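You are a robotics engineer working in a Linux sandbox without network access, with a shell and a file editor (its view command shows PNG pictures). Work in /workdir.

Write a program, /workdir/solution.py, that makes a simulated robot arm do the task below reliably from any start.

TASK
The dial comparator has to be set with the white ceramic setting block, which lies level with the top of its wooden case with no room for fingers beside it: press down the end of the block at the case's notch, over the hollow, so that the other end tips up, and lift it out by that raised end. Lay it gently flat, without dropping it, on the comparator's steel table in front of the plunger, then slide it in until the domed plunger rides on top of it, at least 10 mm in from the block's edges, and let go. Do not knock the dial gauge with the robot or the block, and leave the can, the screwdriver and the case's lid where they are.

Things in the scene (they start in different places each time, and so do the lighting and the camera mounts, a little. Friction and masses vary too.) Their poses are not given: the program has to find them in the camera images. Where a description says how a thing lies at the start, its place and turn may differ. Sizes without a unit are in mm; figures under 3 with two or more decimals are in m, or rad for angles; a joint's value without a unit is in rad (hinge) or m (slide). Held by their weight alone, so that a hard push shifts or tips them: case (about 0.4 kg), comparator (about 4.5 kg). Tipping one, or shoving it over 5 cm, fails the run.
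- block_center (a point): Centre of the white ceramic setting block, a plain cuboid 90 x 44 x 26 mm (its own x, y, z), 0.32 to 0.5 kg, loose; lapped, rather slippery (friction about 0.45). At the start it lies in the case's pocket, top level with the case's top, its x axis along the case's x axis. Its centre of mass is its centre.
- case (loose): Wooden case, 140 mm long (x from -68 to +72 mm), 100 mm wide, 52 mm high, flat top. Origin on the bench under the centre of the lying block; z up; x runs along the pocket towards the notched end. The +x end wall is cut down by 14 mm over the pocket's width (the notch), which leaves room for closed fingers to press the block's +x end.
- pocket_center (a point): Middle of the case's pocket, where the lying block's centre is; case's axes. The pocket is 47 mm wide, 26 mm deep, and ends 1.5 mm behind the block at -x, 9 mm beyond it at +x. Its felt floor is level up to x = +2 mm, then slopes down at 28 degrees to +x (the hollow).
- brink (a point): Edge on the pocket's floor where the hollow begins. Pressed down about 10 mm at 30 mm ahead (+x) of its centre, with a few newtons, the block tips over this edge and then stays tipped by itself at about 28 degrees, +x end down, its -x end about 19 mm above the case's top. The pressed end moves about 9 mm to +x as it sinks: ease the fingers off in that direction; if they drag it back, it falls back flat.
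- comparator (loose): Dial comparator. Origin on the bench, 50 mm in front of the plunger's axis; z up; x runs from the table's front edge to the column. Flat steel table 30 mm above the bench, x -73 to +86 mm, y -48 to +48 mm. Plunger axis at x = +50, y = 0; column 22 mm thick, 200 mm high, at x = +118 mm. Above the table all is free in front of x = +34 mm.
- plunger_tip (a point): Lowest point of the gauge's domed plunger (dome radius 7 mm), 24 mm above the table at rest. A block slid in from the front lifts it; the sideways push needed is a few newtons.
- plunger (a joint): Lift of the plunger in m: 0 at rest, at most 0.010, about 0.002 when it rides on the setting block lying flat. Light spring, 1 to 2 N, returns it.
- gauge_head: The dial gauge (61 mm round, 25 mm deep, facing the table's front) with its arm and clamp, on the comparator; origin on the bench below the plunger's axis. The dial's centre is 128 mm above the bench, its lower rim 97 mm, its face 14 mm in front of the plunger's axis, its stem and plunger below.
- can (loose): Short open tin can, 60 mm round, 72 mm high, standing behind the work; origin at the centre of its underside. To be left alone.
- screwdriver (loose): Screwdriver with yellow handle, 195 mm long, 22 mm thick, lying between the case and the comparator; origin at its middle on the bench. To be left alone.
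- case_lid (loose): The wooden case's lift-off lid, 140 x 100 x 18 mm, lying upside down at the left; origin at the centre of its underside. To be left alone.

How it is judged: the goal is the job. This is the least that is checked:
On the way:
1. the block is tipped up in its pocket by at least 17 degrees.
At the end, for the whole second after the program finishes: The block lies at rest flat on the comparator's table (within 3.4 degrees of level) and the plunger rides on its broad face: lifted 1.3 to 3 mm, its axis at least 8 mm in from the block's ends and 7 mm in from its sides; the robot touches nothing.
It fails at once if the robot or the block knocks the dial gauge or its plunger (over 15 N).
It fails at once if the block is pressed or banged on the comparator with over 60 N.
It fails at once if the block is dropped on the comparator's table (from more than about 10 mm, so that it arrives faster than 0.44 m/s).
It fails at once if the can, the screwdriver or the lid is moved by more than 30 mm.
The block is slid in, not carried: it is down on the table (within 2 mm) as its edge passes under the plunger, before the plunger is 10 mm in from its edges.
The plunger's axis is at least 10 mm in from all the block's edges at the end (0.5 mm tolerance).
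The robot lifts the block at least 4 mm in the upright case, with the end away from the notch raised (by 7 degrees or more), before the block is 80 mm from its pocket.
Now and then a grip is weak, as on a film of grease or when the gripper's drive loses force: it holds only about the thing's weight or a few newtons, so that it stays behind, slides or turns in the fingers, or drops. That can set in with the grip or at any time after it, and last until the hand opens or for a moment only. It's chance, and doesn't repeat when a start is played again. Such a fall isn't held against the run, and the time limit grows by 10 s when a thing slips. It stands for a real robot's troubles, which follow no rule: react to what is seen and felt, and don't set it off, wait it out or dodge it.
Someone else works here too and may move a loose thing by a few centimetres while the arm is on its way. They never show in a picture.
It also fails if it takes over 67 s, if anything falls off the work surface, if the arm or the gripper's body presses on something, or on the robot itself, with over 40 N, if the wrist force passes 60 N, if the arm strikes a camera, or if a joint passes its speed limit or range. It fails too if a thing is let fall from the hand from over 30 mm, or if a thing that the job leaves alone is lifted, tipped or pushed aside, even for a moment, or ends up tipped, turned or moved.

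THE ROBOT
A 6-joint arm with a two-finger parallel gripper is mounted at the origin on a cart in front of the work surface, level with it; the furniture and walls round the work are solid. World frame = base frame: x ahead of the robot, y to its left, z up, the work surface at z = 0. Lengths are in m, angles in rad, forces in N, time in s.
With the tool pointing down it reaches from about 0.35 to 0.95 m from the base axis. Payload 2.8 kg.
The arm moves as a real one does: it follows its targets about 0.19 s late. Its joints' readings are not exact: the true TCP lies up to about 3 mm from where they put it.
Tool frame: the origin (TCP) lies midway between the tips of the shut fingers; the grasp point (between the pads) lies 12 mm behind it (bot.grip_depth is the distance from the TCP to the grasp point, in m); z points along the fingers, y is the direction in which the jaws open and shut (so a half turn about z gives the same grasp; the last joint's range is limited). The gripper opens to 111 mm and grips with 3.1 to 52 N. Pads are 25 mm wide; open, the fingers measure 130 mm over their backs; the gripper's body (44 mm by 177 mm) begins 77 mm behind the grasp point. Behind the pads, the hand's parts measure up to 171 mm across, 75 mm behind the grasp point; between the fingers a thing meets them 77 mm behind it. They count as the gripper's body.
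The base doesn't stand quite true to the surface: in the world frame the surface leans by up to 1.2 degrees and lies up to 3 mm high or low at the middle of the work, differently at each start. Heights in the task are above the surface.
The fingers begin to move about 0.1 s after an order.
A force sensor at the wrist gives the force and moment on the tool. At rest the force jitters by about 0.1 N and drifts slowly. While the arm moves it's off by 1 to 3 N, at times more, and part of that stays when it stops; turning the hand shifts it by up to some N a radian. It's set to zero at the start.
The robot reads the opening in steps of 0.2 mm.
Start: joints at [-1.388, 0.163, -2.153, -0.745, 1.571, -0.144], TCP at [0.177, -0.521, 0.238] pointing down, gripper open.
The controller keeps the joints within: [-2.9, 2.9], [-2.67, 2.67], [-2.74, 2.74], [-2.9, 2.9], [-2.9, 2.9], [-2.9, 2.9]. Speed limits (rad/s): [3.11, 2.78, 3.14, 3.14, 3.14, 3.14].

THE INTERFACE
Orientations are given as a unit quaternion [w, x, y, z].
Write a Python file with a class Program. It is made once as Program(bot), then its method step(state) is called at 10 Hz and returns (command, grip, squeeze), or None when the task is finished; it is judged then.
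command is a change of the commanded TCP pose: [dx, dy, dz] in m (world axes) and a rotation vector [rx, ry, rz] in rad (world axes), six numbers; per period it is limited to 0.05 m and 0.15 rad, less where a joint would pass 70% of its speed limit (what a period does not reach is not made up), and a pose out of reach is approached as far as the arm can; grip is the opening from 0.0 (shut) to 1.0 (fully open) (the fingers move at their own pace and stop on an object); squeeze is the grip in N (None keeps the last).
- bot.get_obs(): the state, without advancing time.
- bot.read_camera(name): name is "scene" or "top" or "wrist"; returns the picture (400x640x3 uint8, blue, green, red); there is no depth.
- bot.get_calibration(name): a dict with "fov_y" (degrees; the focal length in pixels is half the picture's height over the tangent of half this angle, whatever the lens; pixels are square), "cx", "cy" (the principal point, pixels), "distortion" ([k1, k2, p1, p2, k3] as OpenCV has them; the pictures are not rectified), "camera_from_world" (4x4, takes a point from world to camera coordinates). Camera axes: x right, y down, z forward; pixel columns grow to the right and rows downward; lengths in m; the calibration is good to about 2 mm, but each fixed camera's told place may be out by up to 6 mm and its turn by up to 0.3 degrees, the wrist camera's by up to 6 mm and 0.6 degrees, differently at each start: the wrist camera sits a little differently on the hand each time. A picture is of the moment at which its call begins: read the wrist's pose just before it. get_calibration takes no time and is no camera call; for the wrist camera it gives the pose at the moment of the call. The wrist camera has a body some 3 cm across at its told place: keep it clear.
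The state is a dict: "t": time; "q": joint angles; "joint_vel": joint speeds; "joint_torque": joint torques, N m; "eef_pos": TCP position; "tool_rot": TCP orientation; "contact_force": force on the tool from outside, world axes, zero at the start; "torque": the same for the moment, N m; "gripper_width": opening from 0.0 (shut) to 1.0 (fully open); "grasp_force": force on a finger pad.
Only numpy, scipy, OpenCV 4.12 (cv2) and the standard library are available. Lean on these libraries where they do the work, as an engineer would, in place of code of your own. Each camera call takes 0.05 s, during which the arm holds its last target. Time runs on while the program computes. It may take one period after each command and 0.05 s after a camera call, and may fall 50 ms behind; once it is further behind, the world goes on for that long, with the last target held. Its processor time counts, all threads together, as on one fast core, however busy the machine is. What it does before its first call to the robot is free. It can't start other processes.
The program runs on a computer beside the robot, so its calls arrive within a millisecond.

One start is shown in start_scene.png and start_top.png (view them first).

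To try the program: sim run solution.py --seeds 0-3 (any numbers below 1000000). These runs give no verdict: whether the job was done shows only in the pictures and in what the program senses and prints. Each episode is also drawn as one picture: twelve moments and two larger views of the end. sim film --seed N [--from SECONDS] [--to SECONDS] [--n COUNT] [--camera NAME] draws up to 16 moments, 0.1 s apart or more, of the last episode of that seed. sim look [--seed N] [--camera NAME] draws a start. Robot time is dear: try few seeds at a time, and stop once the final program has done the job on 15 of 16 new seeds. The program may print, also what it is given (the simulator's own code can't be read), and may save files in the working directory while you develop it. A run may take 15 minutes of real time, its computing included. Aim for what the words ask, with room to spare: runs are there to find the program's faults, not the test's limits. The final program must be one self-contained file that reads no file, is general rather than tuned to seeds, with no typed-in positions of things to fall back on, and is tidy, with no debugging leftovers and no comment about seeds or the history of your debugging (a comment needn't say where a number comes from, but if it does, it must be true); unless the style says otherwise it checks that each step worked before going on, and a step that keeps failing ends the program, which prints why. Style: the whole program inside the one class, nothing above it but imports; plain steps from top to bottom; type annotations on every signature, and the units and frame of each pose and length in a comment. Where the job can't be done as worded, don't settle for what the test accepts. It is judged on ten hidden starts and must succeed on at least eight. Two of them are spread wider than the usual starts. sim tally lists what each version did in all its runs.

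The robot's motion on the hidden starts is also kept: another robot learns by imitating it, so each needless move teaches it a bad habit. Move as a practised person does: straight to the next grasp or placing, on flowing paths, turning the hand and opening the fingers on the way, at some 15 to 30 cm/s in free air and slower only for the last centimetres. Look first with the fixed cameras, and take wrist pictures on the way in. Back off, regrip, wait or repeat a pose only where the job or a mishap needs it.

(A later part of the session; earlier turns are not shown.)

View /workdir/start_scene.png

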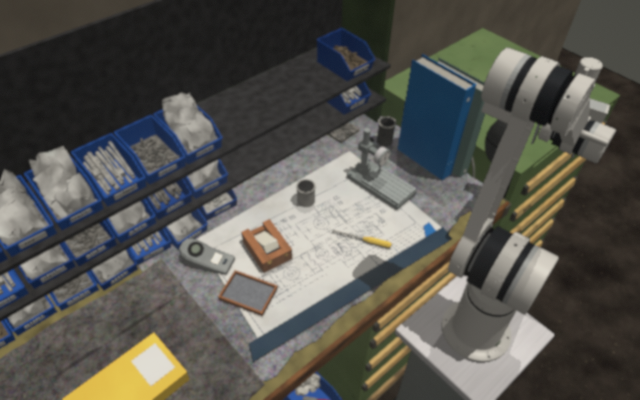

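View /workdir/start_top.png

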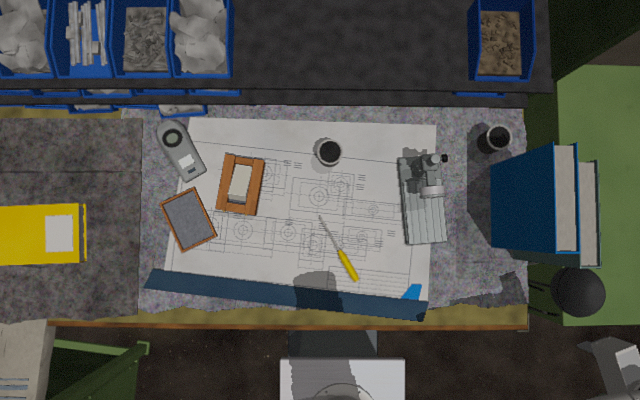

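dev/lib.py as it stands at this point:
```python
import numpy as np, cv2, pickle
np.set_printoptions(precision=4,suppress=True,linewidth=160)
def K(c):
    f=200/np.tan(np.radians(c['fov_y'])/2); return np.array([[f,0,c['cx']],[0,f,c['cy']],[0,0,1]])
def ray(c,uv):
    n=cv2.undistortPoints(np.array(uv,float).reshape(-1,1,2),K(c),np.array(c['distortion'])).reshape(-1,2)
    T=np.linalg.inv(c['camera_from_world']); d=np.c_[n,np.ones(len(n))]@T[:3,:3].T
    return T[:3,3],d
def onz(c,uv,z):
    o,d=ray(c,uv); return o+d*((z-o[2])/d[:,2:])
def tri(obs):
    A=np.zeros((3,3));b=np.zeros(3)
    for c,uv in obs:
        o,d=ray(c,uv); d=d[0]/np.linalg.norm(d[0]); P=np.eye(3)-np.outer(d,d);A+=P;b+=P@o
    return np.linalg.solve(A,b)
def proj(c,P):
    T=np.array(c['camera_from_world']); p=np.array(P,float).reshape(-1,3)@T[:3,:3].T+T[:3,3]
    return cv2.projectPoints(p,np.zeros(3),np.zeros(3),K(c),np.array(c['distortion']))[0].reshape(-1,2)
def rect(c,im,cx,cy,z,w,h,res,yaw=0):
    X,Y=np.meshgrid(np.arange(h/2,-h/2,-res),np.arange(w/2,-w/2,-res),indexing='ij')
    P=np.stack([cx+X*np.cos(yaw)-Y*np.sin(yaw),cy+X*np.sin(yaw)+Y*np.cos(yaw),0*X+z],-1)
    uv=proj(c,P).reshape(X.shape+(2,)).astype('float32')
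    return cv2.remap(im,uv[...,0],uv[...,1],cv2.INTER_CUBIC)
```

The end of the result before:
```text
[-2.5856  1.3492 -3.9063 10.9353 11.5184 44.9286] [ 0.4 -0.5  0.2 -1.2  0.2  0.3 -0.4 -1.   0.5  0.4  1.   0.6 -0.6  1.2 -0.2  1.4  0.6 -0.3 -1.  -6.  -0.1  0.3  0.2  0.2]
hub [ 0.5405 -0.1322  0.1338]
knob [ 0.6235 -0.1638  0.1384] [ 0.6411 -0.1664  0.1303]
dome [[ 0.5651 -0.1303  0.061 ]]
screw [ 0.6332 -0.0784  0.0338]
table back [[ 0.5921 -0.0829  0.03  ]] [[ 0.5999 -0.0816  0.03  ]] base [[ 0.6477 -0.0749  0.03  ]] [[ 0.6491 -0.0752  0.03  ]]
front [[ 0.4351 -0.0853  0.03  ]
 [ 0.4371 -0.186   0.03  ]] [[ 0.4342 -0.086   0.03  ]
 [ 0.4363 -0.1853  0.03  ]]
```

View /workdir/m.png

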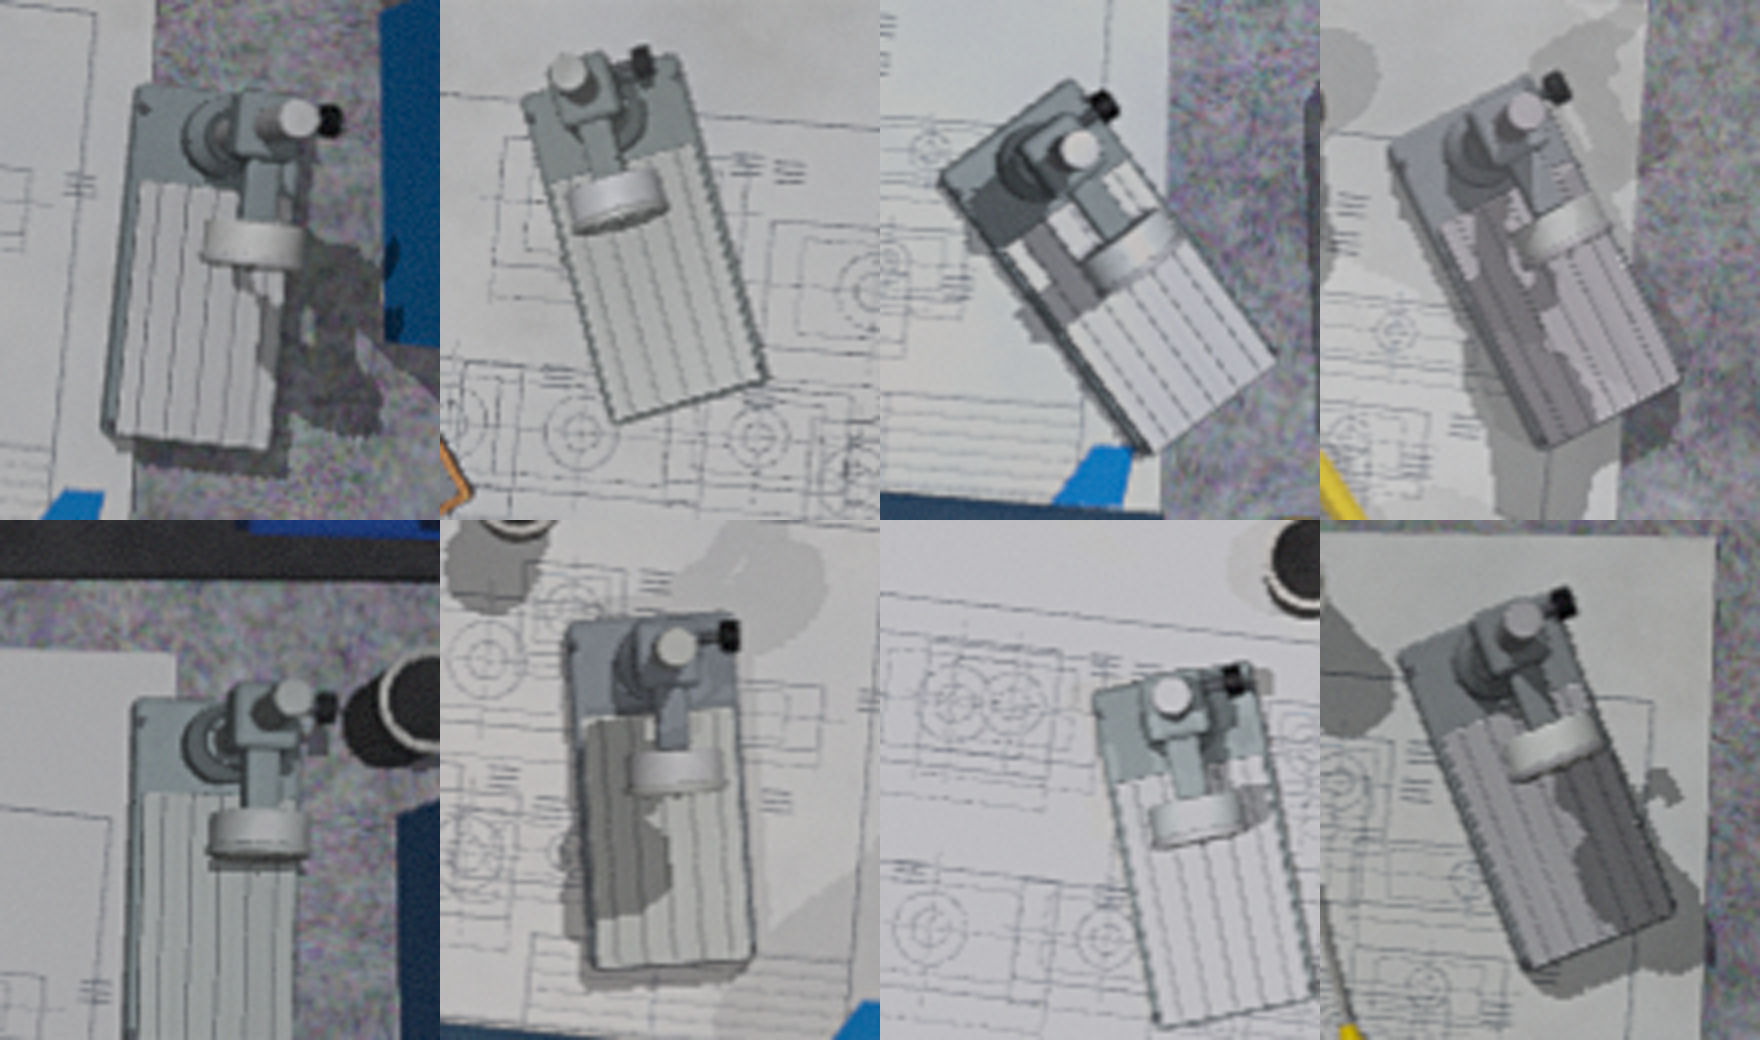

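```bash
cd /workdir; cat > dev/vision.py <<'E'
import itertools
from collections.abc import Callable, Generator, Sequence
from typing import Any

import cv2
import numpy as np
from scipy.optimize import minimize
from scipy.spatial.transform import Rotation


class Program:
    CASE_TOP = 0.052
    TABLE_TOP = 0.030
    GROOVE_PITCH = 0.0183

    def __init__(self, bot: Any) -> None:
        self.bot = bot
        self.mount_error = np.zeros(3)

    def _view(self, name: str) -> tuple[np.ndarray, np.ndarray]:
        """An undistorted picture (BGR, float) and the 3x4 matrix from world points (m) to its pixels."""
        tool = Rotation.from_quat(self.bot.get_obs()["tool_rot"], scalar_first=True)
        lens = self.bot.get_calibration(name)
        picture = self.bot.read_camera(name)
        height, width = picture.shape[:2]
        focal = height / 2 / np.tan(np.radians(lens["fov_y"]) / 2)
        matrix = np.array([[focal, 0, lens["cx"]], [0, focal, lens["cy"]], [0, 0, 1]])
        maps = cv2.initUndistortRectifyMap(matrix, np.array(lens["distortion"]), None, matrix, (width, height), cv2.CV_16SC2)
        shift = np.eye(4)
        if name == "wrist":
            shift[:3, 3] = -tool.apply(self.mount_error)
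        return cv2.remap(picture, *maps, cv2.INTER_CUBIC).astype(np.float32), matrix @ (lens["camera_from_world"] @ shift)[:3]

    @staticmethod
    def _frames(poses: np.ndarray) -> np.ndarray:
        """4x4 matrices for poses [x, y, z (m), yaw (rad)] or [x, y, z, yaw, pitch, roll]."""
        poses = np.asarray(poses, float)
        angles = poses[..., 3:].reshape(-1, poses.shape[-1] - 3)
        frames = np.tile(np.eye(4), (len(angles), 1, 1))
        frames[:, :3, :3] = Rotation.from_euler("ZYX"[:angles.shape[1]], angles).as_matrix()
        frames[:, :3, 3] = poses[..., :3]
        return frames.reshape(poses.shape[:-1] + (4, 4))

    @staticmethod
    def _edge(start: Sequence[float], end: Sequence[float], high: Sequence[float], low: Sequence[float], count: int) -> np.ndarray:
        line = np.linspace(start, end, count)
        return np.stack([line + high, line + low], axis=1) / 1000

    def _contrast(self, feature: np.ndarray, projection: np.ndarray, poses: np.ndarray, pairs: np.ndarray) -> np.ndarray:
        points = np.c_[pairs.reshape(-1, 3), np.ones(2 * len(pairs))].T.astype(np.float32)
        pixels = ((projection @ self._frames(poses)).astype(np.float32).reshape(-1, 4) @ points).reshape(len(poses), 3, -1)
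        depth = np.maximum(pixels[:, 2], 1e-3)
        values = cv2.remap(feature, pixels[:, 0] / depth, pixels[:, 1] / depth, cv2.INTER_LINEAR, borderValue=(np.nan,) * 4)
        return np.nan_to_num(values[:, ::2] - values[:, 1::2])

    @staticmethod
    def _climb(score: Callable[[np.ndarray], np.ndarray], start: np.ndarray, steps: Sequence[float], rounds: int = 3) -> tuple[np.ndarray, float]:
        """Pattern search"""
        moves = np.array(list(itertools.product(*[(0, -s, s) if s else (0,) for s in steps])))
        best = np.array(start, float)
        for size in 0.5 ** np.arange(rounds):
            for _ in range(6):
                scores = score(best + size * moves)
                best = best + size * moves[scores.argmax()]
                if scores.argmax() == 0:
                    break
        return best, float(scores.max())

    @staticmethod
    def _sweep(feature: np.ndarray, projection: np.ndarray, pattern: Callable[[np.ndarray, np.ndarray], np.ndarray],
               middle: np.ndarray, reach: Sequence[float], yaws: np.ndarray, cell: float) -> np.ndarray:
        """Best pose for each yaw, best first."""
        margin = round(0.09 / cell)
        half = np.round(np.array(reach) / cell).astype(int) + margin
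        corner = middle[:2] - half * cell
        plane = np.array([[cell, 0, corner[0]], [0, cell, corner[1]], [0, 0, middle[2]], [0, 0, 1]])
        plan = cv2.warpPerspective(feature, projection @ plane, tuple(2 * half + 1), flags=cv2.WARP_INVERSE_MAP | cv2.INTER_LINEAR)
        x, y = np.meshgrid(*[np.arange(-margin, margin + 1, dtype=np.float32) * cell] * 2)
        found = []
        for yaw in yaws:
            cos, sin = np.cos(yaw), np.sin(yaw)
            template = pattern(cos * x + sin * y, cos * y - sin * x).astype(np.float32)
            _, peak, _, place = cv2.minMaxLoc(cv2.matchTemplate(plan, template, cv2.TM_CCORR))
            found.append([peak, *(corner + (np.array(place) + margin) * cell), 0.0, yaw])
        return np.array(sorted(found, reverse=True))[:, 1:]

    def _find_case(self, view, guess=None):
        picture, projection = view
        blue, green, red = cv2.split(cv2.GaussianBlur(picture, (0, 0), 0.8))
        wood = np.clip(((red - green) / (red + green + blue + 10) - 0.05) / 0.05, 0, 1)

        def pattern(x, y):
            inside = (abs(x - 0.002) < 0.070) & (abs(y) < 0.050)
            around = (abs(x - 0.002) < 0.082) & (abs(y) < 0.062)
            pocket = (abs(x - 0.004) < 0.045) & (abs(y) < 0.022)
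            return 1.5 * inside - 0.5 * around - 2.0 * pocket

        if guess is None:
            start = self._sweep(wood, projection, pattern, np.array([0.56, 0, self.CASE_TOP]), (0.22, 0.42), np.radians(np.arange(-80, 81, 8)), 0.004)[0]
        else:
            start = self._sweep(wood, projection, pattern, guess[:3] + [0, 0, self.CASE_TOP], (0.08, 0.08), guess[3] + np.radians(np.arange(-24, 25, 4)), 0.003)[0]
            start[2] = guess[2]
        pose = start
        for gap in (4.0, 2.5) if guess is None else (4.0, 1.2):
            edges = [self._edge((-68, -46, 52), (-68, 46, 52), (gap, 0, 0), (-gap, 0, 0), 16),
                     self._edge((72, -18, 38), (72, 18, 38), (-gap, 0, 0), (gap, 0, 0), 6)]
            for side in (-1, 1):
                edges += [self._edge((-64, 50 * side, z), (68, 50 * side, z), (0, -gap * side, 0), (0, gap * side, 0), n) for z, n in ((52, 20), (0, 8))]
                edges += [self._edge((72, 27 * side, 52), (72, 47 * side, 52), (-gap, 0, 0), (gap, 0, 0), 6),
                          self._edge((-42, 23.5 * side, 52), (45, 23.5 * side, 52), (0, gap * side, 0), (0, -gap * side, 0), 10)]
            pairs = np.concatenate(edges)
            pose, quality = self._climb(lambda poses: np.tanh(self._contrast(red - green, projection, poses, pairs) / 25).mean(1),
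                                        pose, (gap / 2000, gap / 2000, 0 if guess is None else gap / 1500, gap / 150))
        return pose, quality

    def _find_comparator(self, view, guess=None):
        picture, projection = view
        shade = np.log(picture.mean(2) + 10)
        lines = np.tanh((cv2.medianBlur(shade, 5) - shade) / 0.06)

        def pattern(x, y):
            return np.cos(2 * np.pi * y / self.GROOVE_PITCH) * (abs(y) < 2.5 * self.GROOVE_PITCH) * (x > -0.073) * (x < 0.035)

        if guess is None:
            starts = self._sweep(lines, projection, pattern, np.array([0.56, 0, self.TABLE_TOP]), (0.2, 0.38), np.radians(np.arange(-66, 67, 3)), 0.003)[:3]
        else:
            starts = self._sweep(lines, projection, pattern, guess[:3] + [0, 0, self.TABLE_TOP], (0.07, 0.07), guess[3] + np.radians(np.arange(-18, 19, 2)), 0.002)[:2]
            starts[:, 2] = guess[2]
        gap = 3.0 if guess is None else 2.0
        shade = cv2.GaussianBlur(shade, (0, 0), 0.6)
        rows = self.GROOVE_PITCH * 1000 * np.arange(-2, 3)
        grooves = np.concatenate([self._edge((-70, y, 30), (82, y, 30), (0, side * gap, 0), (0, 0, 0), 14) for side in (-1, 1) for y in rows])
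        ends = np.concatenate([self._edge((-74, -42, 30), (-74, 42, 30), (gap, 0, 0), (-gap/2, 0, 0), 12),
                               self._edge((86, -44, 30), (86, 44, 30), (-gap, 0, 0), (gap, 0, 0), 12)]
                              + [self._edge((-66, 48 * side, 30), (82, 48 * side, 30), (0, -gap * side, 0), (0, gap * side, 0), 10) for side in (-1, 1)])
        turn = np.linspace(0, 2 * np.pi, 12, endpoint=False)[:, None]
        knob = (np.stack([np.cos(turn) * [r, 0, 0] + np.sin(turn) * [0, r, 0] for r in (14, 4)], 1) + (118, -39, 128)) / 1000
        hub = (np.stack([np.cos(turn) * [0, r, 0] + np.sin(turn) * [0, 0, r] for r in (7, 1)], 1) + (34, 0, 128)) / 1000
        pairs = np.concatenate([grooves, ends, knob, hub])

        def score(poses):
            c = self._contrast(shade, projection, poses, pairs)
            g, e, k, h = np.split(c, np.cumsum([len(grooves), len(ends), len(knob)]), axis=1)
            g = np.minimum(*np.split(g, 2, axis=1))
            self.parts = np.c_[np.tanh(g / 0.08).mean(1), np.tanh(e / 0.2).mean(1), np.tanh(k / 0.8).mean(1), np.tanh(h / 0.4).mean(1)]
            return self.parts @ [1, 1, 0.4, 0.3]

        shifts = np.array([[x, y, 0, 1] for x in np.arange(-0.06, 0.061, 0.002) for y in self.GROOVE_PITCH * np.arange(-2, 3)])
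        fits = []
        for start in starts:
            start, _ = self._climb(score, start, (0, 0.001, 0, 0.01), 1)
            poses = np.c_[(shifts @ self._frames(start).T)[:, :3], np.full(len(shifts), start[3])]
            fits.append(self._climb(score, poses[score(poses).argmax()], (0.002, 0.001, 0 if guess is None else 0.003, 0.01)))
        best = max(fits, key=lambda fit: fit[1]); score(best[0][None])
        return best

    def _calibrate_wrist(self):
        state = self.bot.get_obs()
        self.mount_error = np.zeros(3)
        picture, projection = self._view("wrist")
        tool = np.eye(4)
        tool[:3, :3], tool[:3, 3] = Rotation.from_quat(state["tool_rot"], scalar_first=True).as_matrix(), state["eef_pos"]
        blue, green, red = cv2.split(cv2.GaussianBlur(picture, (0, 0), 1.0))
        pad = np.clip((green - np.maximum(red, blue)) / (green + 10), -0.02, 0.09)
        offset = np.zeros(4)
        for gap in (5.0, 2.5, 1.2):
            edges = []
            for side in (-1, 1):
                y = side * 55.5 * state["gripper_width"]
                edges += [self._edge((-9, y, 0), (9, y, 0), (0, side * gap, 0), (0, -side * gap, 0), 10),
                          self._edge((-11, y, -3), (-11.5, y, -30), (gap, 0, 0), (-gap, 0, 0), 10),
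                          self._edge((11, y + 3 * side, -3), (11.5, y + 3 * side, -42), (-gap, 0, 0), (gap, 0, 0), 10),
                          self._edge((0, y + 3 * side, -45), (9, y + 3 * side, -45), (0, -side * gap, 0), (0, side * gap, 0), 5)]
            pairs = np.concatenate(edges)
            offset, quality = self._climb(lambda poses: self._contrast(pad, projection @ tool, poses, pairs).mean(1), offset, [gap / 2000] * 3 + [0])
        self.mount_error = -offset[:3]
        return quality
E
cat >> dev/lib.py <<'E'
class Fake:
    def set(s,st,c,im): s.st,s.c,s.im=st,c,im; return s
    def get_obs(s): return s.st
    def get_calibration(s,n): return s.c
    def read_camera(s,n): return s.im
def draw(im,P,T,segs,col,sc=1):
    for a,b in segs:
        u=[(P@T@np.r_[np.array(q)/1000,1]) for q in (a,b)]
        if min(u[0][2],u[1][2])<0.01: continue
        u=[tuple((((v[:2]/v[2])+.5)*sc*16-8).astype(int).tolist()) for v in u]
        cv2.line(im,u[0],u[1],col,1,cv2.LINE_AA,4)
def box(x0,x1,y,z): return [((x0,-y,z),(x1,-y,z)),((x1,-y,z),(x1,y,z)),((x1,y,z),(x0,y,z)),((x0,y,z),(x0,-y,z))]
CASE=box(-68,72,50,52); COMP=box(-73,86,48,30)+[((34,-5,128),(34,5,128)),((34,0,123),(34,0,133)),((50,0,54),(50,0,90)),((112,-39,128),(124,-39,128))]
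BLOCK=box(-45,45,22,13)+box(-45,45,22,-13)+[((x,y,-13),(x,y,13)) for x in (-45,45) for y in (-22,22)]
E
cat > dev/t1.py <<'E'
from lib import *
from vision import Program
import time
cv2.setNumThreads(1)
d=pickle.load(open('data/start0.pkl','rb'));log,p=pickle.load(open('data/p1.pkl','rb'))
f=Fake();g=Program(f);T=[]
for s in range(48):
    f.set(d['st'],d['top'][0],cv2.imread(f'looks/top{s}.png'))
    t0=time.process_time();v=g._view('top');t1=time.process_time();c,q=g._find_case(v);t2=time.process_time();k,r=g._find_comparator(v);t3=time.process_time()
    print(s,c,round(q,2),k,round(r,2),g.parts.round(2),np.round([t1-t0,t2-t1,t3-t2],3))
    im=v[0].astype('uint8');draw(im,v[1],g._frames(c),CASE,(0,255,0));draw(im,v[1],g._frames(k),COMP,(0,0,255));T.append(im[100:300,190:510])
    if s==0:c0,k0=c,k
cv2.imwrite('m.png',np.vstack([np.hstack(T[i:i+6]) for i in range(0,48,6)]))
for i in (0,1,2,3,4,5,6):
    f.set(*p[i]);print(g._calibrate_wrist(),g.mount_error*1e3)
f.set(*p[0]);g._calibrate_wrist();T=[]
for i in (1,2,3,4,5,6):
    f.set(*p[i]);v=g._view('wrist');t1=time.process_time();c,q=g._find_case(v,c0);t2=time.process_time();k,r=g._find_comparator(v,k0);t3=time.process_time()
    print(i,c,round(q,2),k,round(r,2),g.parts.round(2),np.round([t2-t1,t3-t2],3))
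    im=v[0].astype('uint8');draw(im,v[1],g._frames(c),CASE,(0,255,0));draw(im,v[1],g._frames(k),COMP,(0,0,255));T.append(im)
cv2.imwrite('m2.png',np.vstack([np.hstack(T[i:i+2]) for i in range(0,6,2)]))
for s in range(12):
    f.set(d['st'],d['wrist'][0],cv2.imread(f'looks/wrist{s}.png'));print(g._calibrate_wrist(),g.mount_error*1e3)
E
OMP_NUM_THREADS=1 python3 dev/t1.py
```

View /workdir/m.png

View /workdir/m2.png

```text
0 [ 0.5815  0.2174  0.     -0.3459] 0.76 [ 0.5165 -0.13    0.      0.0224] 1.04 [[ 0.19  0.58  0.77 -0.13]] [0.012 0.031 0.083]
1 [ 0.6048 -0.147   0.      0.3326] 0.77 [0.563  0.1637 0.     0.0025] 1.4 [[0.26 0.8  0.81 0.05]] [0.012 0.031 0.088]
2 [ 0.6187  0.2297  0.     -0.2593] 0.74 [ 0.6017 -0.1762  0.     -0.2419] 1.16 [[0.09 0.71 0.77 0.16]] [0.01  0.028 0.086]
3 [ 0.572  -0.2145  0.      0.0771] 0.7 [ 0.5485  0.1238  0.     -0.0924] 1.07 [[ 0.11  0.66  0.75 -0.01]] [0.011 0.026 0.079]
4 [ 0.5939  0.2096  0.     -0.2618] 0.81 [ 0.5827 -0.1076  0.     -0.2893] 1.14 [[0.17 0.66 0.56 0.25]] [0.01  0.029 0.081]
5 [ 0.442  -0.2225  0.     -0.1263] 0.72 [ 0.575   0.1789  0.     -0.7332] 1.2 [[0.24 0.6  0.75 0.19]] [0.011 0.028 0.089]
6 [ 0.547   0.2061  0.     -0.1063] 0.7 [ 0.5366 -0.0626  0.     -0.0924] 1.13 [[0.18 0.65 0.68 0.1 ]] [0.011 0.026 0.09 ]
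7 [ 0.5745 -0.1211  0.     -0.173 ] 0.74 [ 0.6095  0.1963  0.     -0.0299] 1.31 [[0.25 0.8  0.59 0.09]] [0.012 0.03  0.094]
8 [0.5465 0.2369 0.     0.2284] 0.83 [ 0.5225 -0.187   0.     -0.0871] 1.22 [[0.15 0.74 0.73 0.14]] [0.009 0.03  0.085]
9 [ 0.5325 -0.1251  0.      0.1863] 0.75 [ 0.6     0.1277  0.     -0.1097] 1.17 [[-0.04  0.75  0.84  0.41]] [0.011 0.026 0.076]
10 [ 0.6005  0.1148  0.     -0.2151] 0.81 [ 0.5196 -0.1655  0.     -0.055 ] 1.04 [[0.03 0.67 0.88 0.  ]] [0.008 0.026 0.082]
11 [ 0.58    0.1107  0.     -0.3393] 0.8 [ 0.4375 -0.2515  0.     -0.1072] 1.4 [[0.35 0.82 0.43 0.23]] [0.01  0.023 0.078]
12 [ 0.5008 -0.2478  0.     -0.2484] 0.71 [ 0.5139  0.2148  0.     -0.5761] 1.29 [[0.32 0.61 0.85 0.05]] [0.01  0.024 0.08 ]
13 [ 0.54   -0.0952  0.     -0.1463] 0.76 [ 0.599   0.117   0.     -0.2593] 1.27 [[0.24 0.81 0.45 0.15]] [0.009 0.027 0.066]
14 [ 0.6032 -0.0579  0.      0.2859] 0.76 [0.5895 0.232  0.     0.3567] 1.36 [[0.35 0.73 0.39 0.42]] [0.011 0.026 0.078]
15 [ 0.601   0.1227  0.     -0.3126] 0.81 [ 0.5466 -0.2436  0.      0.2096] 1.33 [[0.28 0.81 0.37 0.3 ]] [0.011 0.023 0.08 ]
16 [ 0.6027 -0.1964  0.     -0.098 ] 0.76 [0.6129 0.2222 0.     0.4962] 1.43 [[0.13 0.81 0.8  0.6 ]] [0.009 0.029 0.082]
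17 [ 0.6692  0.1402  0.     -0.0663] 0.71 [ 0.556  -0.2552  0.      0.1222] 1.4 [[0.34 0.73 0.57 0.3 ]] [0.009 0.018 0.08 ]
18 [ 0.6068 -0.1641  0.     -0.2818] 0.72 [0.4986 0.227  0.     0.4189] 1.09 [[0.15 0.58 0.83 0.08]] [0.011 0.024 0.081]
19 [ 0.5655 -0.1389  0.     -0.2818] 0.75 [0.5763 0.2215 0.     0.2867] 1.21 [[0.24 0.67 0.66 0.13]] [0.011 0.027 0.08 ]
20 [ 0.5165 -0.25    0.      0.0533] 0.45 [0.5367 0.1426 0.     0.4537] 1.22 [[0.23 0.66 0.74 0.11]] [0.011 0.024 0.07 ]
21 [ 0.6254  0.2399  0.     -0.3126] 0.7 [ 0.5083 -0.0916  0.      0.01  ] 0.88 [[-0.06  0.59  0.85 -0.  ]] [0.012 0.027 0.087]
22 [ 0.5892 -0.1212  0.      0.0913] 0.77 [0.495  0.0832 0.     0.2043] 1.13 [[0.14 0.6  0.8  0.22]] [0.01  0.031 0.085]
23 [ 0.6742  0.2622  0.     -0.2926] 0.69 [ 0.5611 -0.0686  0.     -0.1397] 1.25 [[ 0.18  0.74  0.92 -0.1 ]] [0.011 0.028 0.074]
24 [ 0.5511 -0.1919  0.      0.0108] 0.72 [ 0.5644  0.1311  0.     -0.0274] 1.35 [[0.17 0.83 0.78 0.14]] [0.013 0.024 0.09 ]
25 [ 0.4767  0.1545  0.     -0.1063] 0.76 [ 0.5648 -0.1503  0.      0.4712] 0.88 [[ 0.05  0.51  0.81 -0.03]] [0.012 0.028 0.083]
26 [0.5055 0.1652 0.     0.153 ] 0.77 [ 0.542  -0.2298  0.      0.0099] 1.19 [[0.19 0.71 0.59 0.17]] [0.013 0.028 0.078]
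27 [ 0.61   -0.0972  0.     -0.1421] 0.77 [0.5831 0.2494 0.     0.1519] 1.3 [[0.09 0.78 0.87 0.27]] [0.008 0.021 0.084]
28 [ 0.6792  0.2952  0.     -0.2993] 0.75 [ 0.4495 -0.1761  0.      0.6357] 1.32 [[ 0.17  0.84  0.77 -0.  ]] [0.009 0.025 0.079]
29 [ 0.54    0.1674  0.     -0.1621] 0.78 [ 0.4994 -0.2353  0.     -0.0775] 1.37 [[0.23 0.79 0.79 0.11]] [0.012 0.029 0.092]
30 [0.4728 0.1497 0.     0.0508] 0.8 [ 0.5514 -0.1479  0.     -0.424 ] 1.19 [[-0.04  0.83  0.74  0.34]] [0.012 0.025 0.073]
31 [ 0.6053 -0.1538  0.     -0.0133] 0.72 [0.5665 0.1992 0.     0.0425] 1.38 [[0.19 0.8  0.66 0.39]] [0.011 0.023 0.075]
32 [ 0.592  -0.1164  0.     -0.1196] 0.77 [0.4951 0.167  0.     0.2318] 1.2 [[0.19 0.65 0.74 0.2 ]] [0.011 0.023 0.077]
33 [ 0.603  -0.2536  0.     -0.158 ] 0.66 [0.5275 0.238  0.     0.2843] 0.98 [[0.13 0.41 0.89 0.29]] [0.011 0.022 0.075]
34 [0.5348 0.1197 0.     0.133 ] 0.84 [ 0.5384 -0.1269  0.      0.2794] 0.99 [[0.07 0.64 0.71 0.  ]] [0.01  0.022 0.072]
35 [ 0.5843 -0.217   0.      0.3059] 0.7 [ 0.6095  0.1411  0.     -0.0349] 0.94 [[0.14 0.64 0.35 0.08]] [0.011 0.026 0.078]
36 [ 0.4503  0.2084  0.     -0.0621] 0.76 [ 0.5074 -0.2002  0.     -0.055 ] 1.26 [[0.21 0.76 0.44 0.36]] [0.008 0.023 0.096]
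37 [ 0.592  -0.274   0.      0.1305] 0.66 [ 0.5739  0.1086  0.     -0.05  ] 1.17 [[0.18 0.59 0.79 0.29]] [0.012 0.028 0.093]
38 [0.4893 0.1252 0.     0.0888] 0.84 [ 0.5725 -0.2563  0.     -0.0325] 1.17 [[0.34 0.72 0.25 0.02]] [0.013 0.032 0.092]
39 [ 0.5565 -0.1011  0.     -0.1171] 0.81 [ 0.6093  0.1443  0.     -0.0746] 1.26 [[0.14 0.75 0.67 0.32]] [0.012 0.029 0.095]
40 [ 0.5391 -0.0959  0.     -0.3284] 0.79 [0.5585 0.2313 0.     0.324 ] 1.23 [[0.25 0.79 0.25 0.33]] [0.013 0.026 0.082]
41 [0.5753 0.1917 0.     0.2259] 0.73 [ 0.5344 -0.1153  0.      0.3614] 1.06 [[0.21 0.6  0.51 0.17]] [0.011 0.026 0.085]
42 [0.6595 0.1615 0.     0.1146] 0.77 [ 0.4777 -0.0584  0.      0.4462] 1.09 [[0.15 0.76 0.4  0.08]] [0.01  0.021 0.075]
43 [0.518  0.0533 0.     0.2634] 0.91 [ 0.582  -0.2053  0.     -0.2843] 1.21 [[0.16 0.67 0.82 0.18]] [0.011 0.023 0.077]
44 [0.609  0.2619 0.     0.3459] 0.76 [ 0.46   -0.0457  0.      0.07  ] 1.4 [[0.21 0.82 0.83 0.1 ]] [0.01  0.023 0.077]
45 [0.5792 0.1425 0.     0.2368] 0.83 [ 0.5626 -0.1096  0.      0.3839] 1.13 [[-0.    0.69  0.83  0.38]] [0.01  0.023 0.08 ]
46 [0.6837 0.1894 0.     0.1038] 0.79 [ 0.596  -0.1581  0.     -0.0997] 1.2 [[0.19 0.65 0.61 0.37]] [0.011 0.021 0.078]
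47 [ 0.618   0.2627  0.     -0.2476] 0.75 [ 0.5507 -0.2322  0.      0.5137] 1.38 [[0.29 0.83 0.48 0.22]] [0.011 0.025 0.078]
0.08783002942800522 [ 2.6375 -1.1     3.7   ]
0.07898380607366562 [ 2.4875 -1.25    4.1875]
0.07293978333473206 [ 2.4875 -1.2625  4.225 ]
0.07533612102270126 [ 2.4875 -1.1125  3.7375]
0.018199900165200233 [  9.85  -0.6  -18.25]
0.015370066277682781 [  9.65    -0.2875 -26.875 ]
0.05841903015971184 [ 2.9625 -1.25    4.5   ]
1 [ 0.5698  0.1643  0.001  -0.3486] 0.08 [ 0.511  -0.1313 -0.0075  0.0274] 1.49 [[0.68 0.59 0.   0.73]] [0.029 0.061]
2 [ 0.5043  0.13    0.0094 -0.047 ] 0.0 [ 0.5455 -0.1312 -0.006   0.0198] 1.01 [[0.48 0.53 0.   0.  ]] [0.029 0.065]
3 [ 0.5765  0.218  -0.0022 -0.3414] 0.4 [ 0.512  -0.133  -0.0075  0.0273] 1.07 [[0.65 0.21 0.12 0.55]] [0.031 0.055]
4 [ 0.5768  0.2148 -0.0035 -0.3419] 0.61 [ 0.51   -0.1104  0.      0.0298] 0.3 [[0.07 0.23 0.   0.  ]] [0.021 0.058]
5 [ 0.5763  0.2144 -0.0021 -0.3359] 0.6 [ 0.4557 -0.0441  0.     -0.0874] 0.07 [[-0.    0.08  0.    0.  ]] [0.037 0.075]
6 [ 0.583   0.2223 -0.0068 -0.3431] 0.17 [ 0.512  -0.1331 -0.003   0.0224] 1.97 [[0.85 0.51 0.85 0.89]] [0.04  0.065]
0.08783002942800522 [ 2.6375 -1.1     3.7   ]
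0.05402899906039238 [1.55  4.525 3.475]
0.07454288005828857 [ 3.275 -0.15   1.525]
0.0709560364484787 [-1.1     0.475   4.8375]
0.06996552646160126 [-2.2     0.4625 -2.125 ]
0.06829651445150375 [-5.175 -0.775 -0.2  ]
0.08803744614124298 [-0.4875 -1.1     7.    ]
0.07232293486595154 [-0.6375  2.0375  3.7   ]
0.05819762870669365 [0.475  2.8125 3.625 ]
0.05590776354074478 [-1.1125 -1.8625  3.7875]
0.0641118586063385 [ 2.4875  4.3875 -0.6875]
0.07085329294204712 [ 3.9    -0.9375  0.1875]
```

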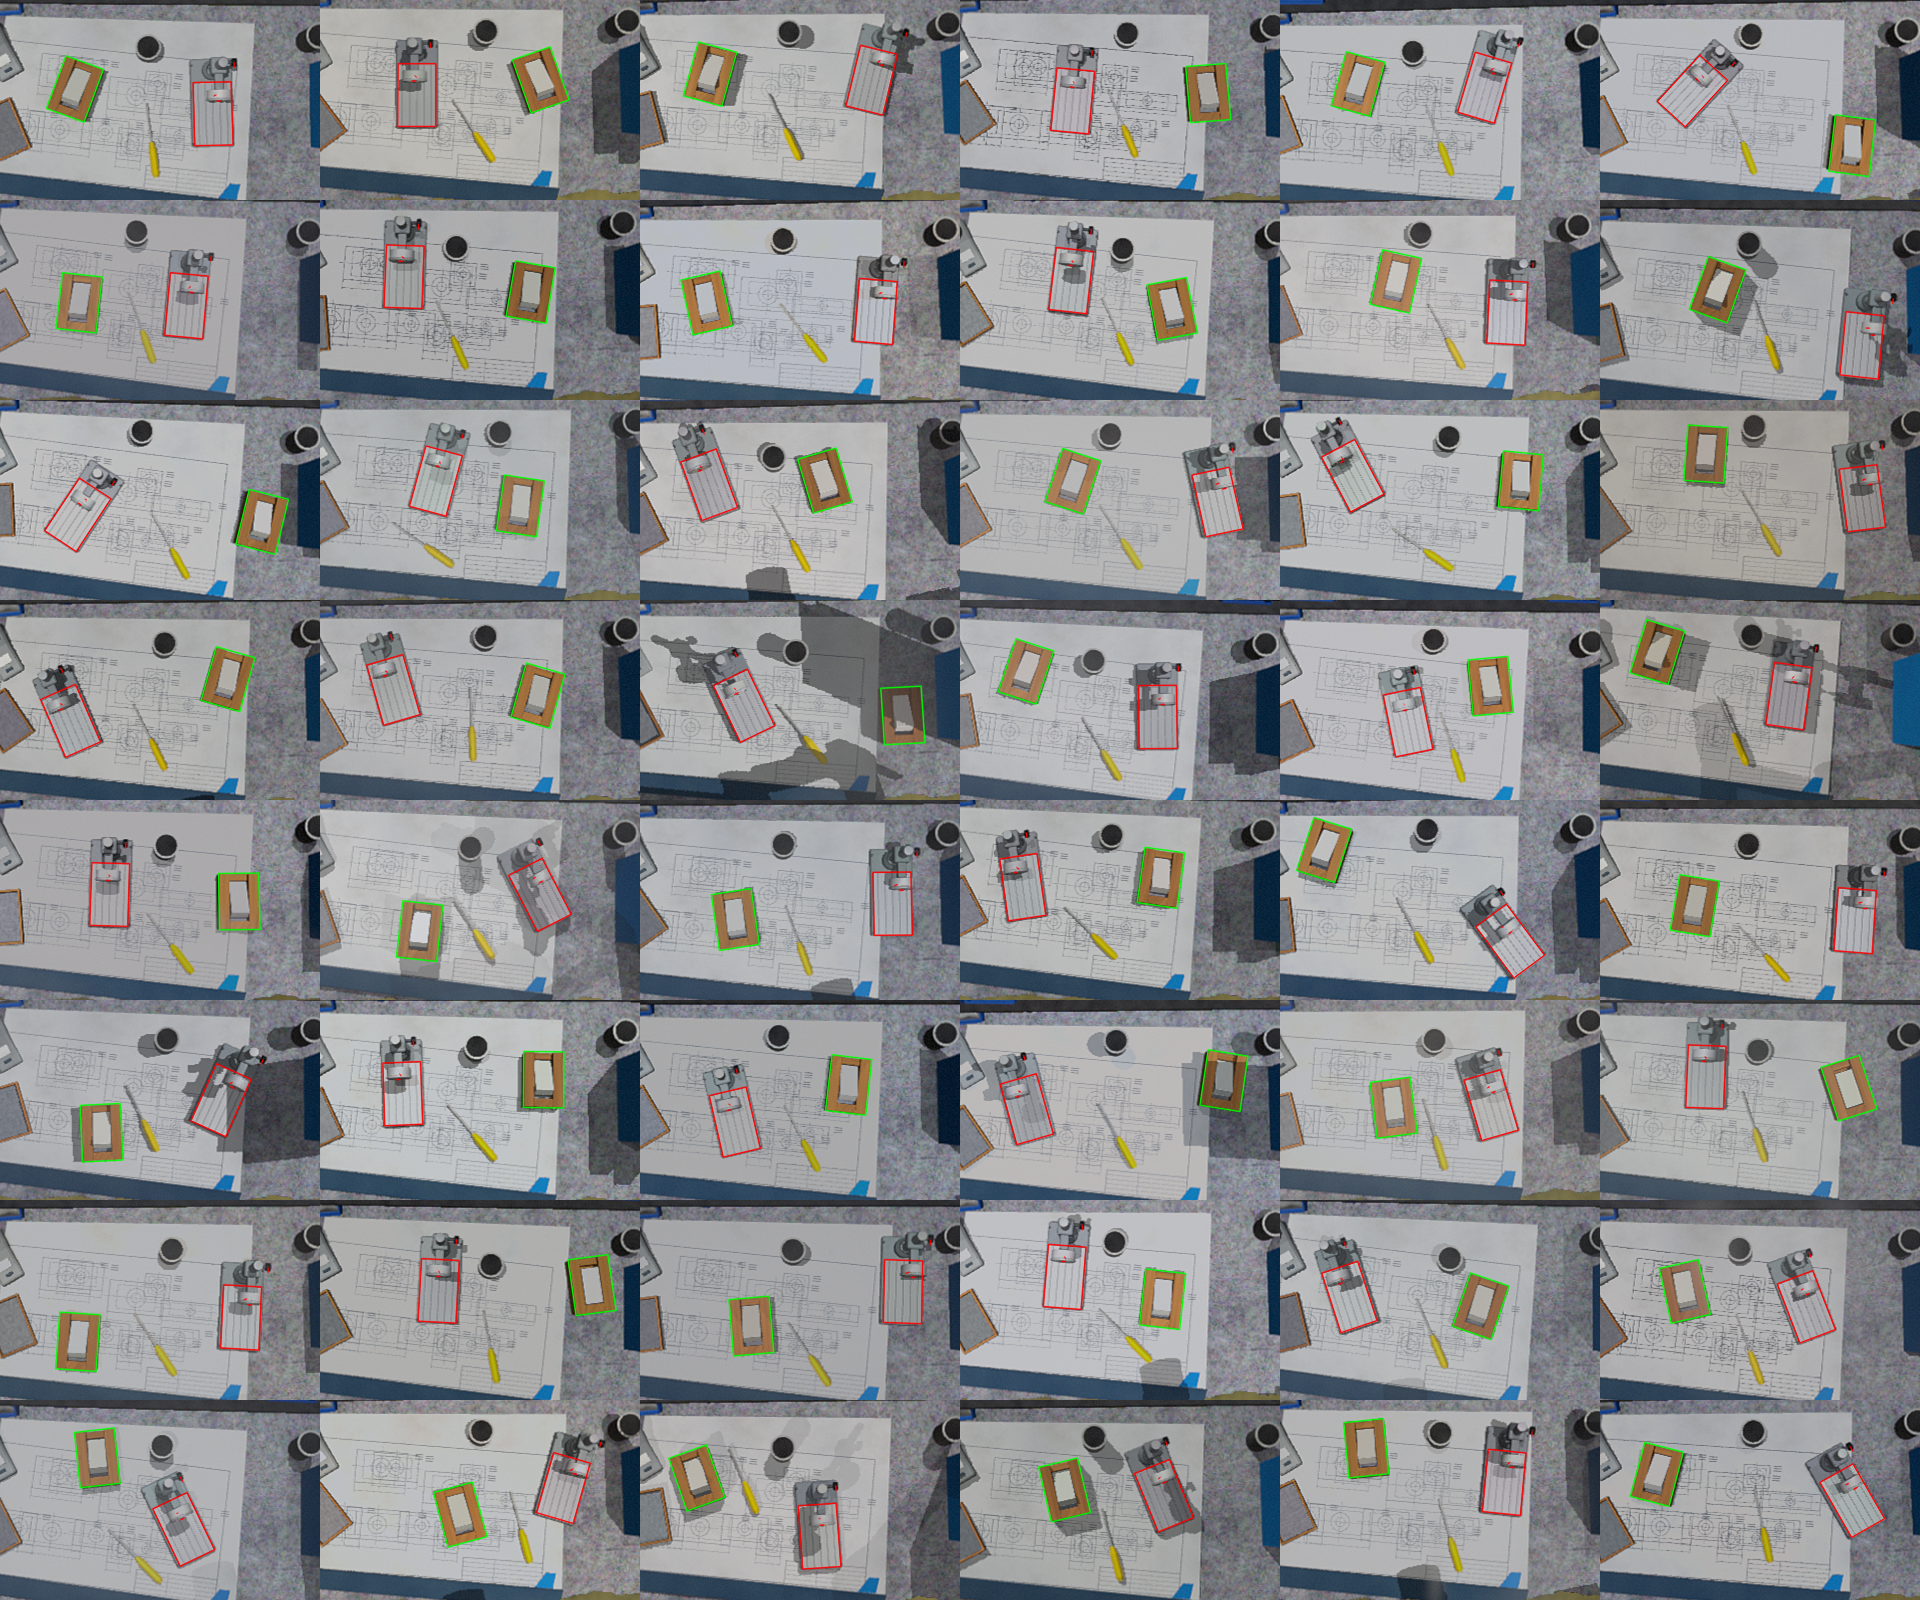

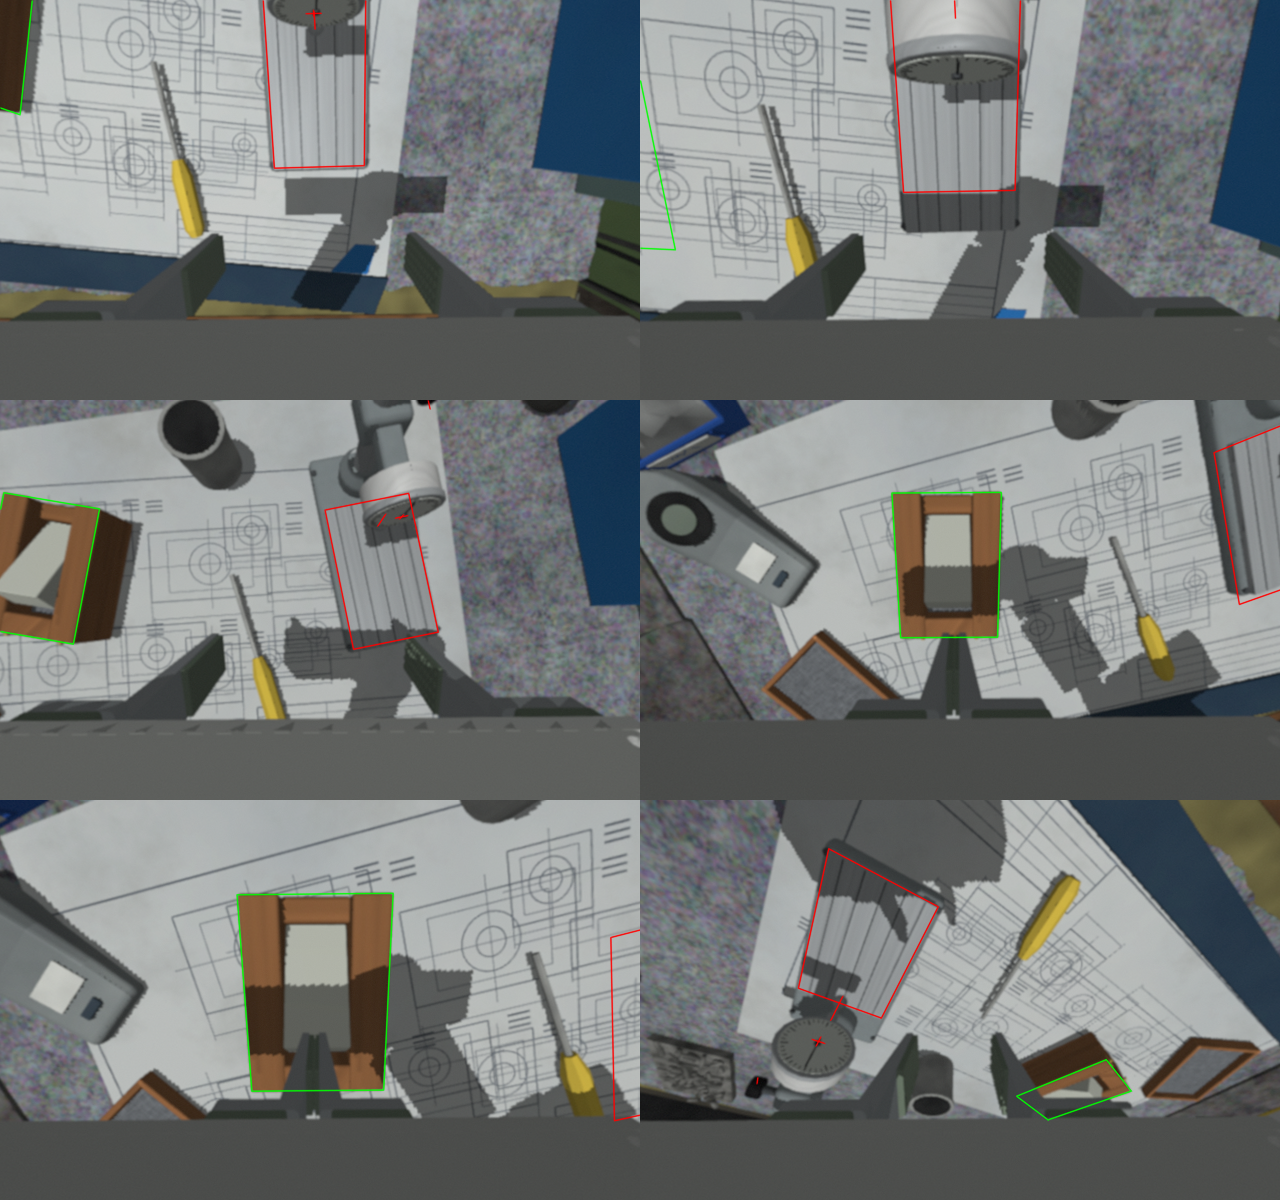

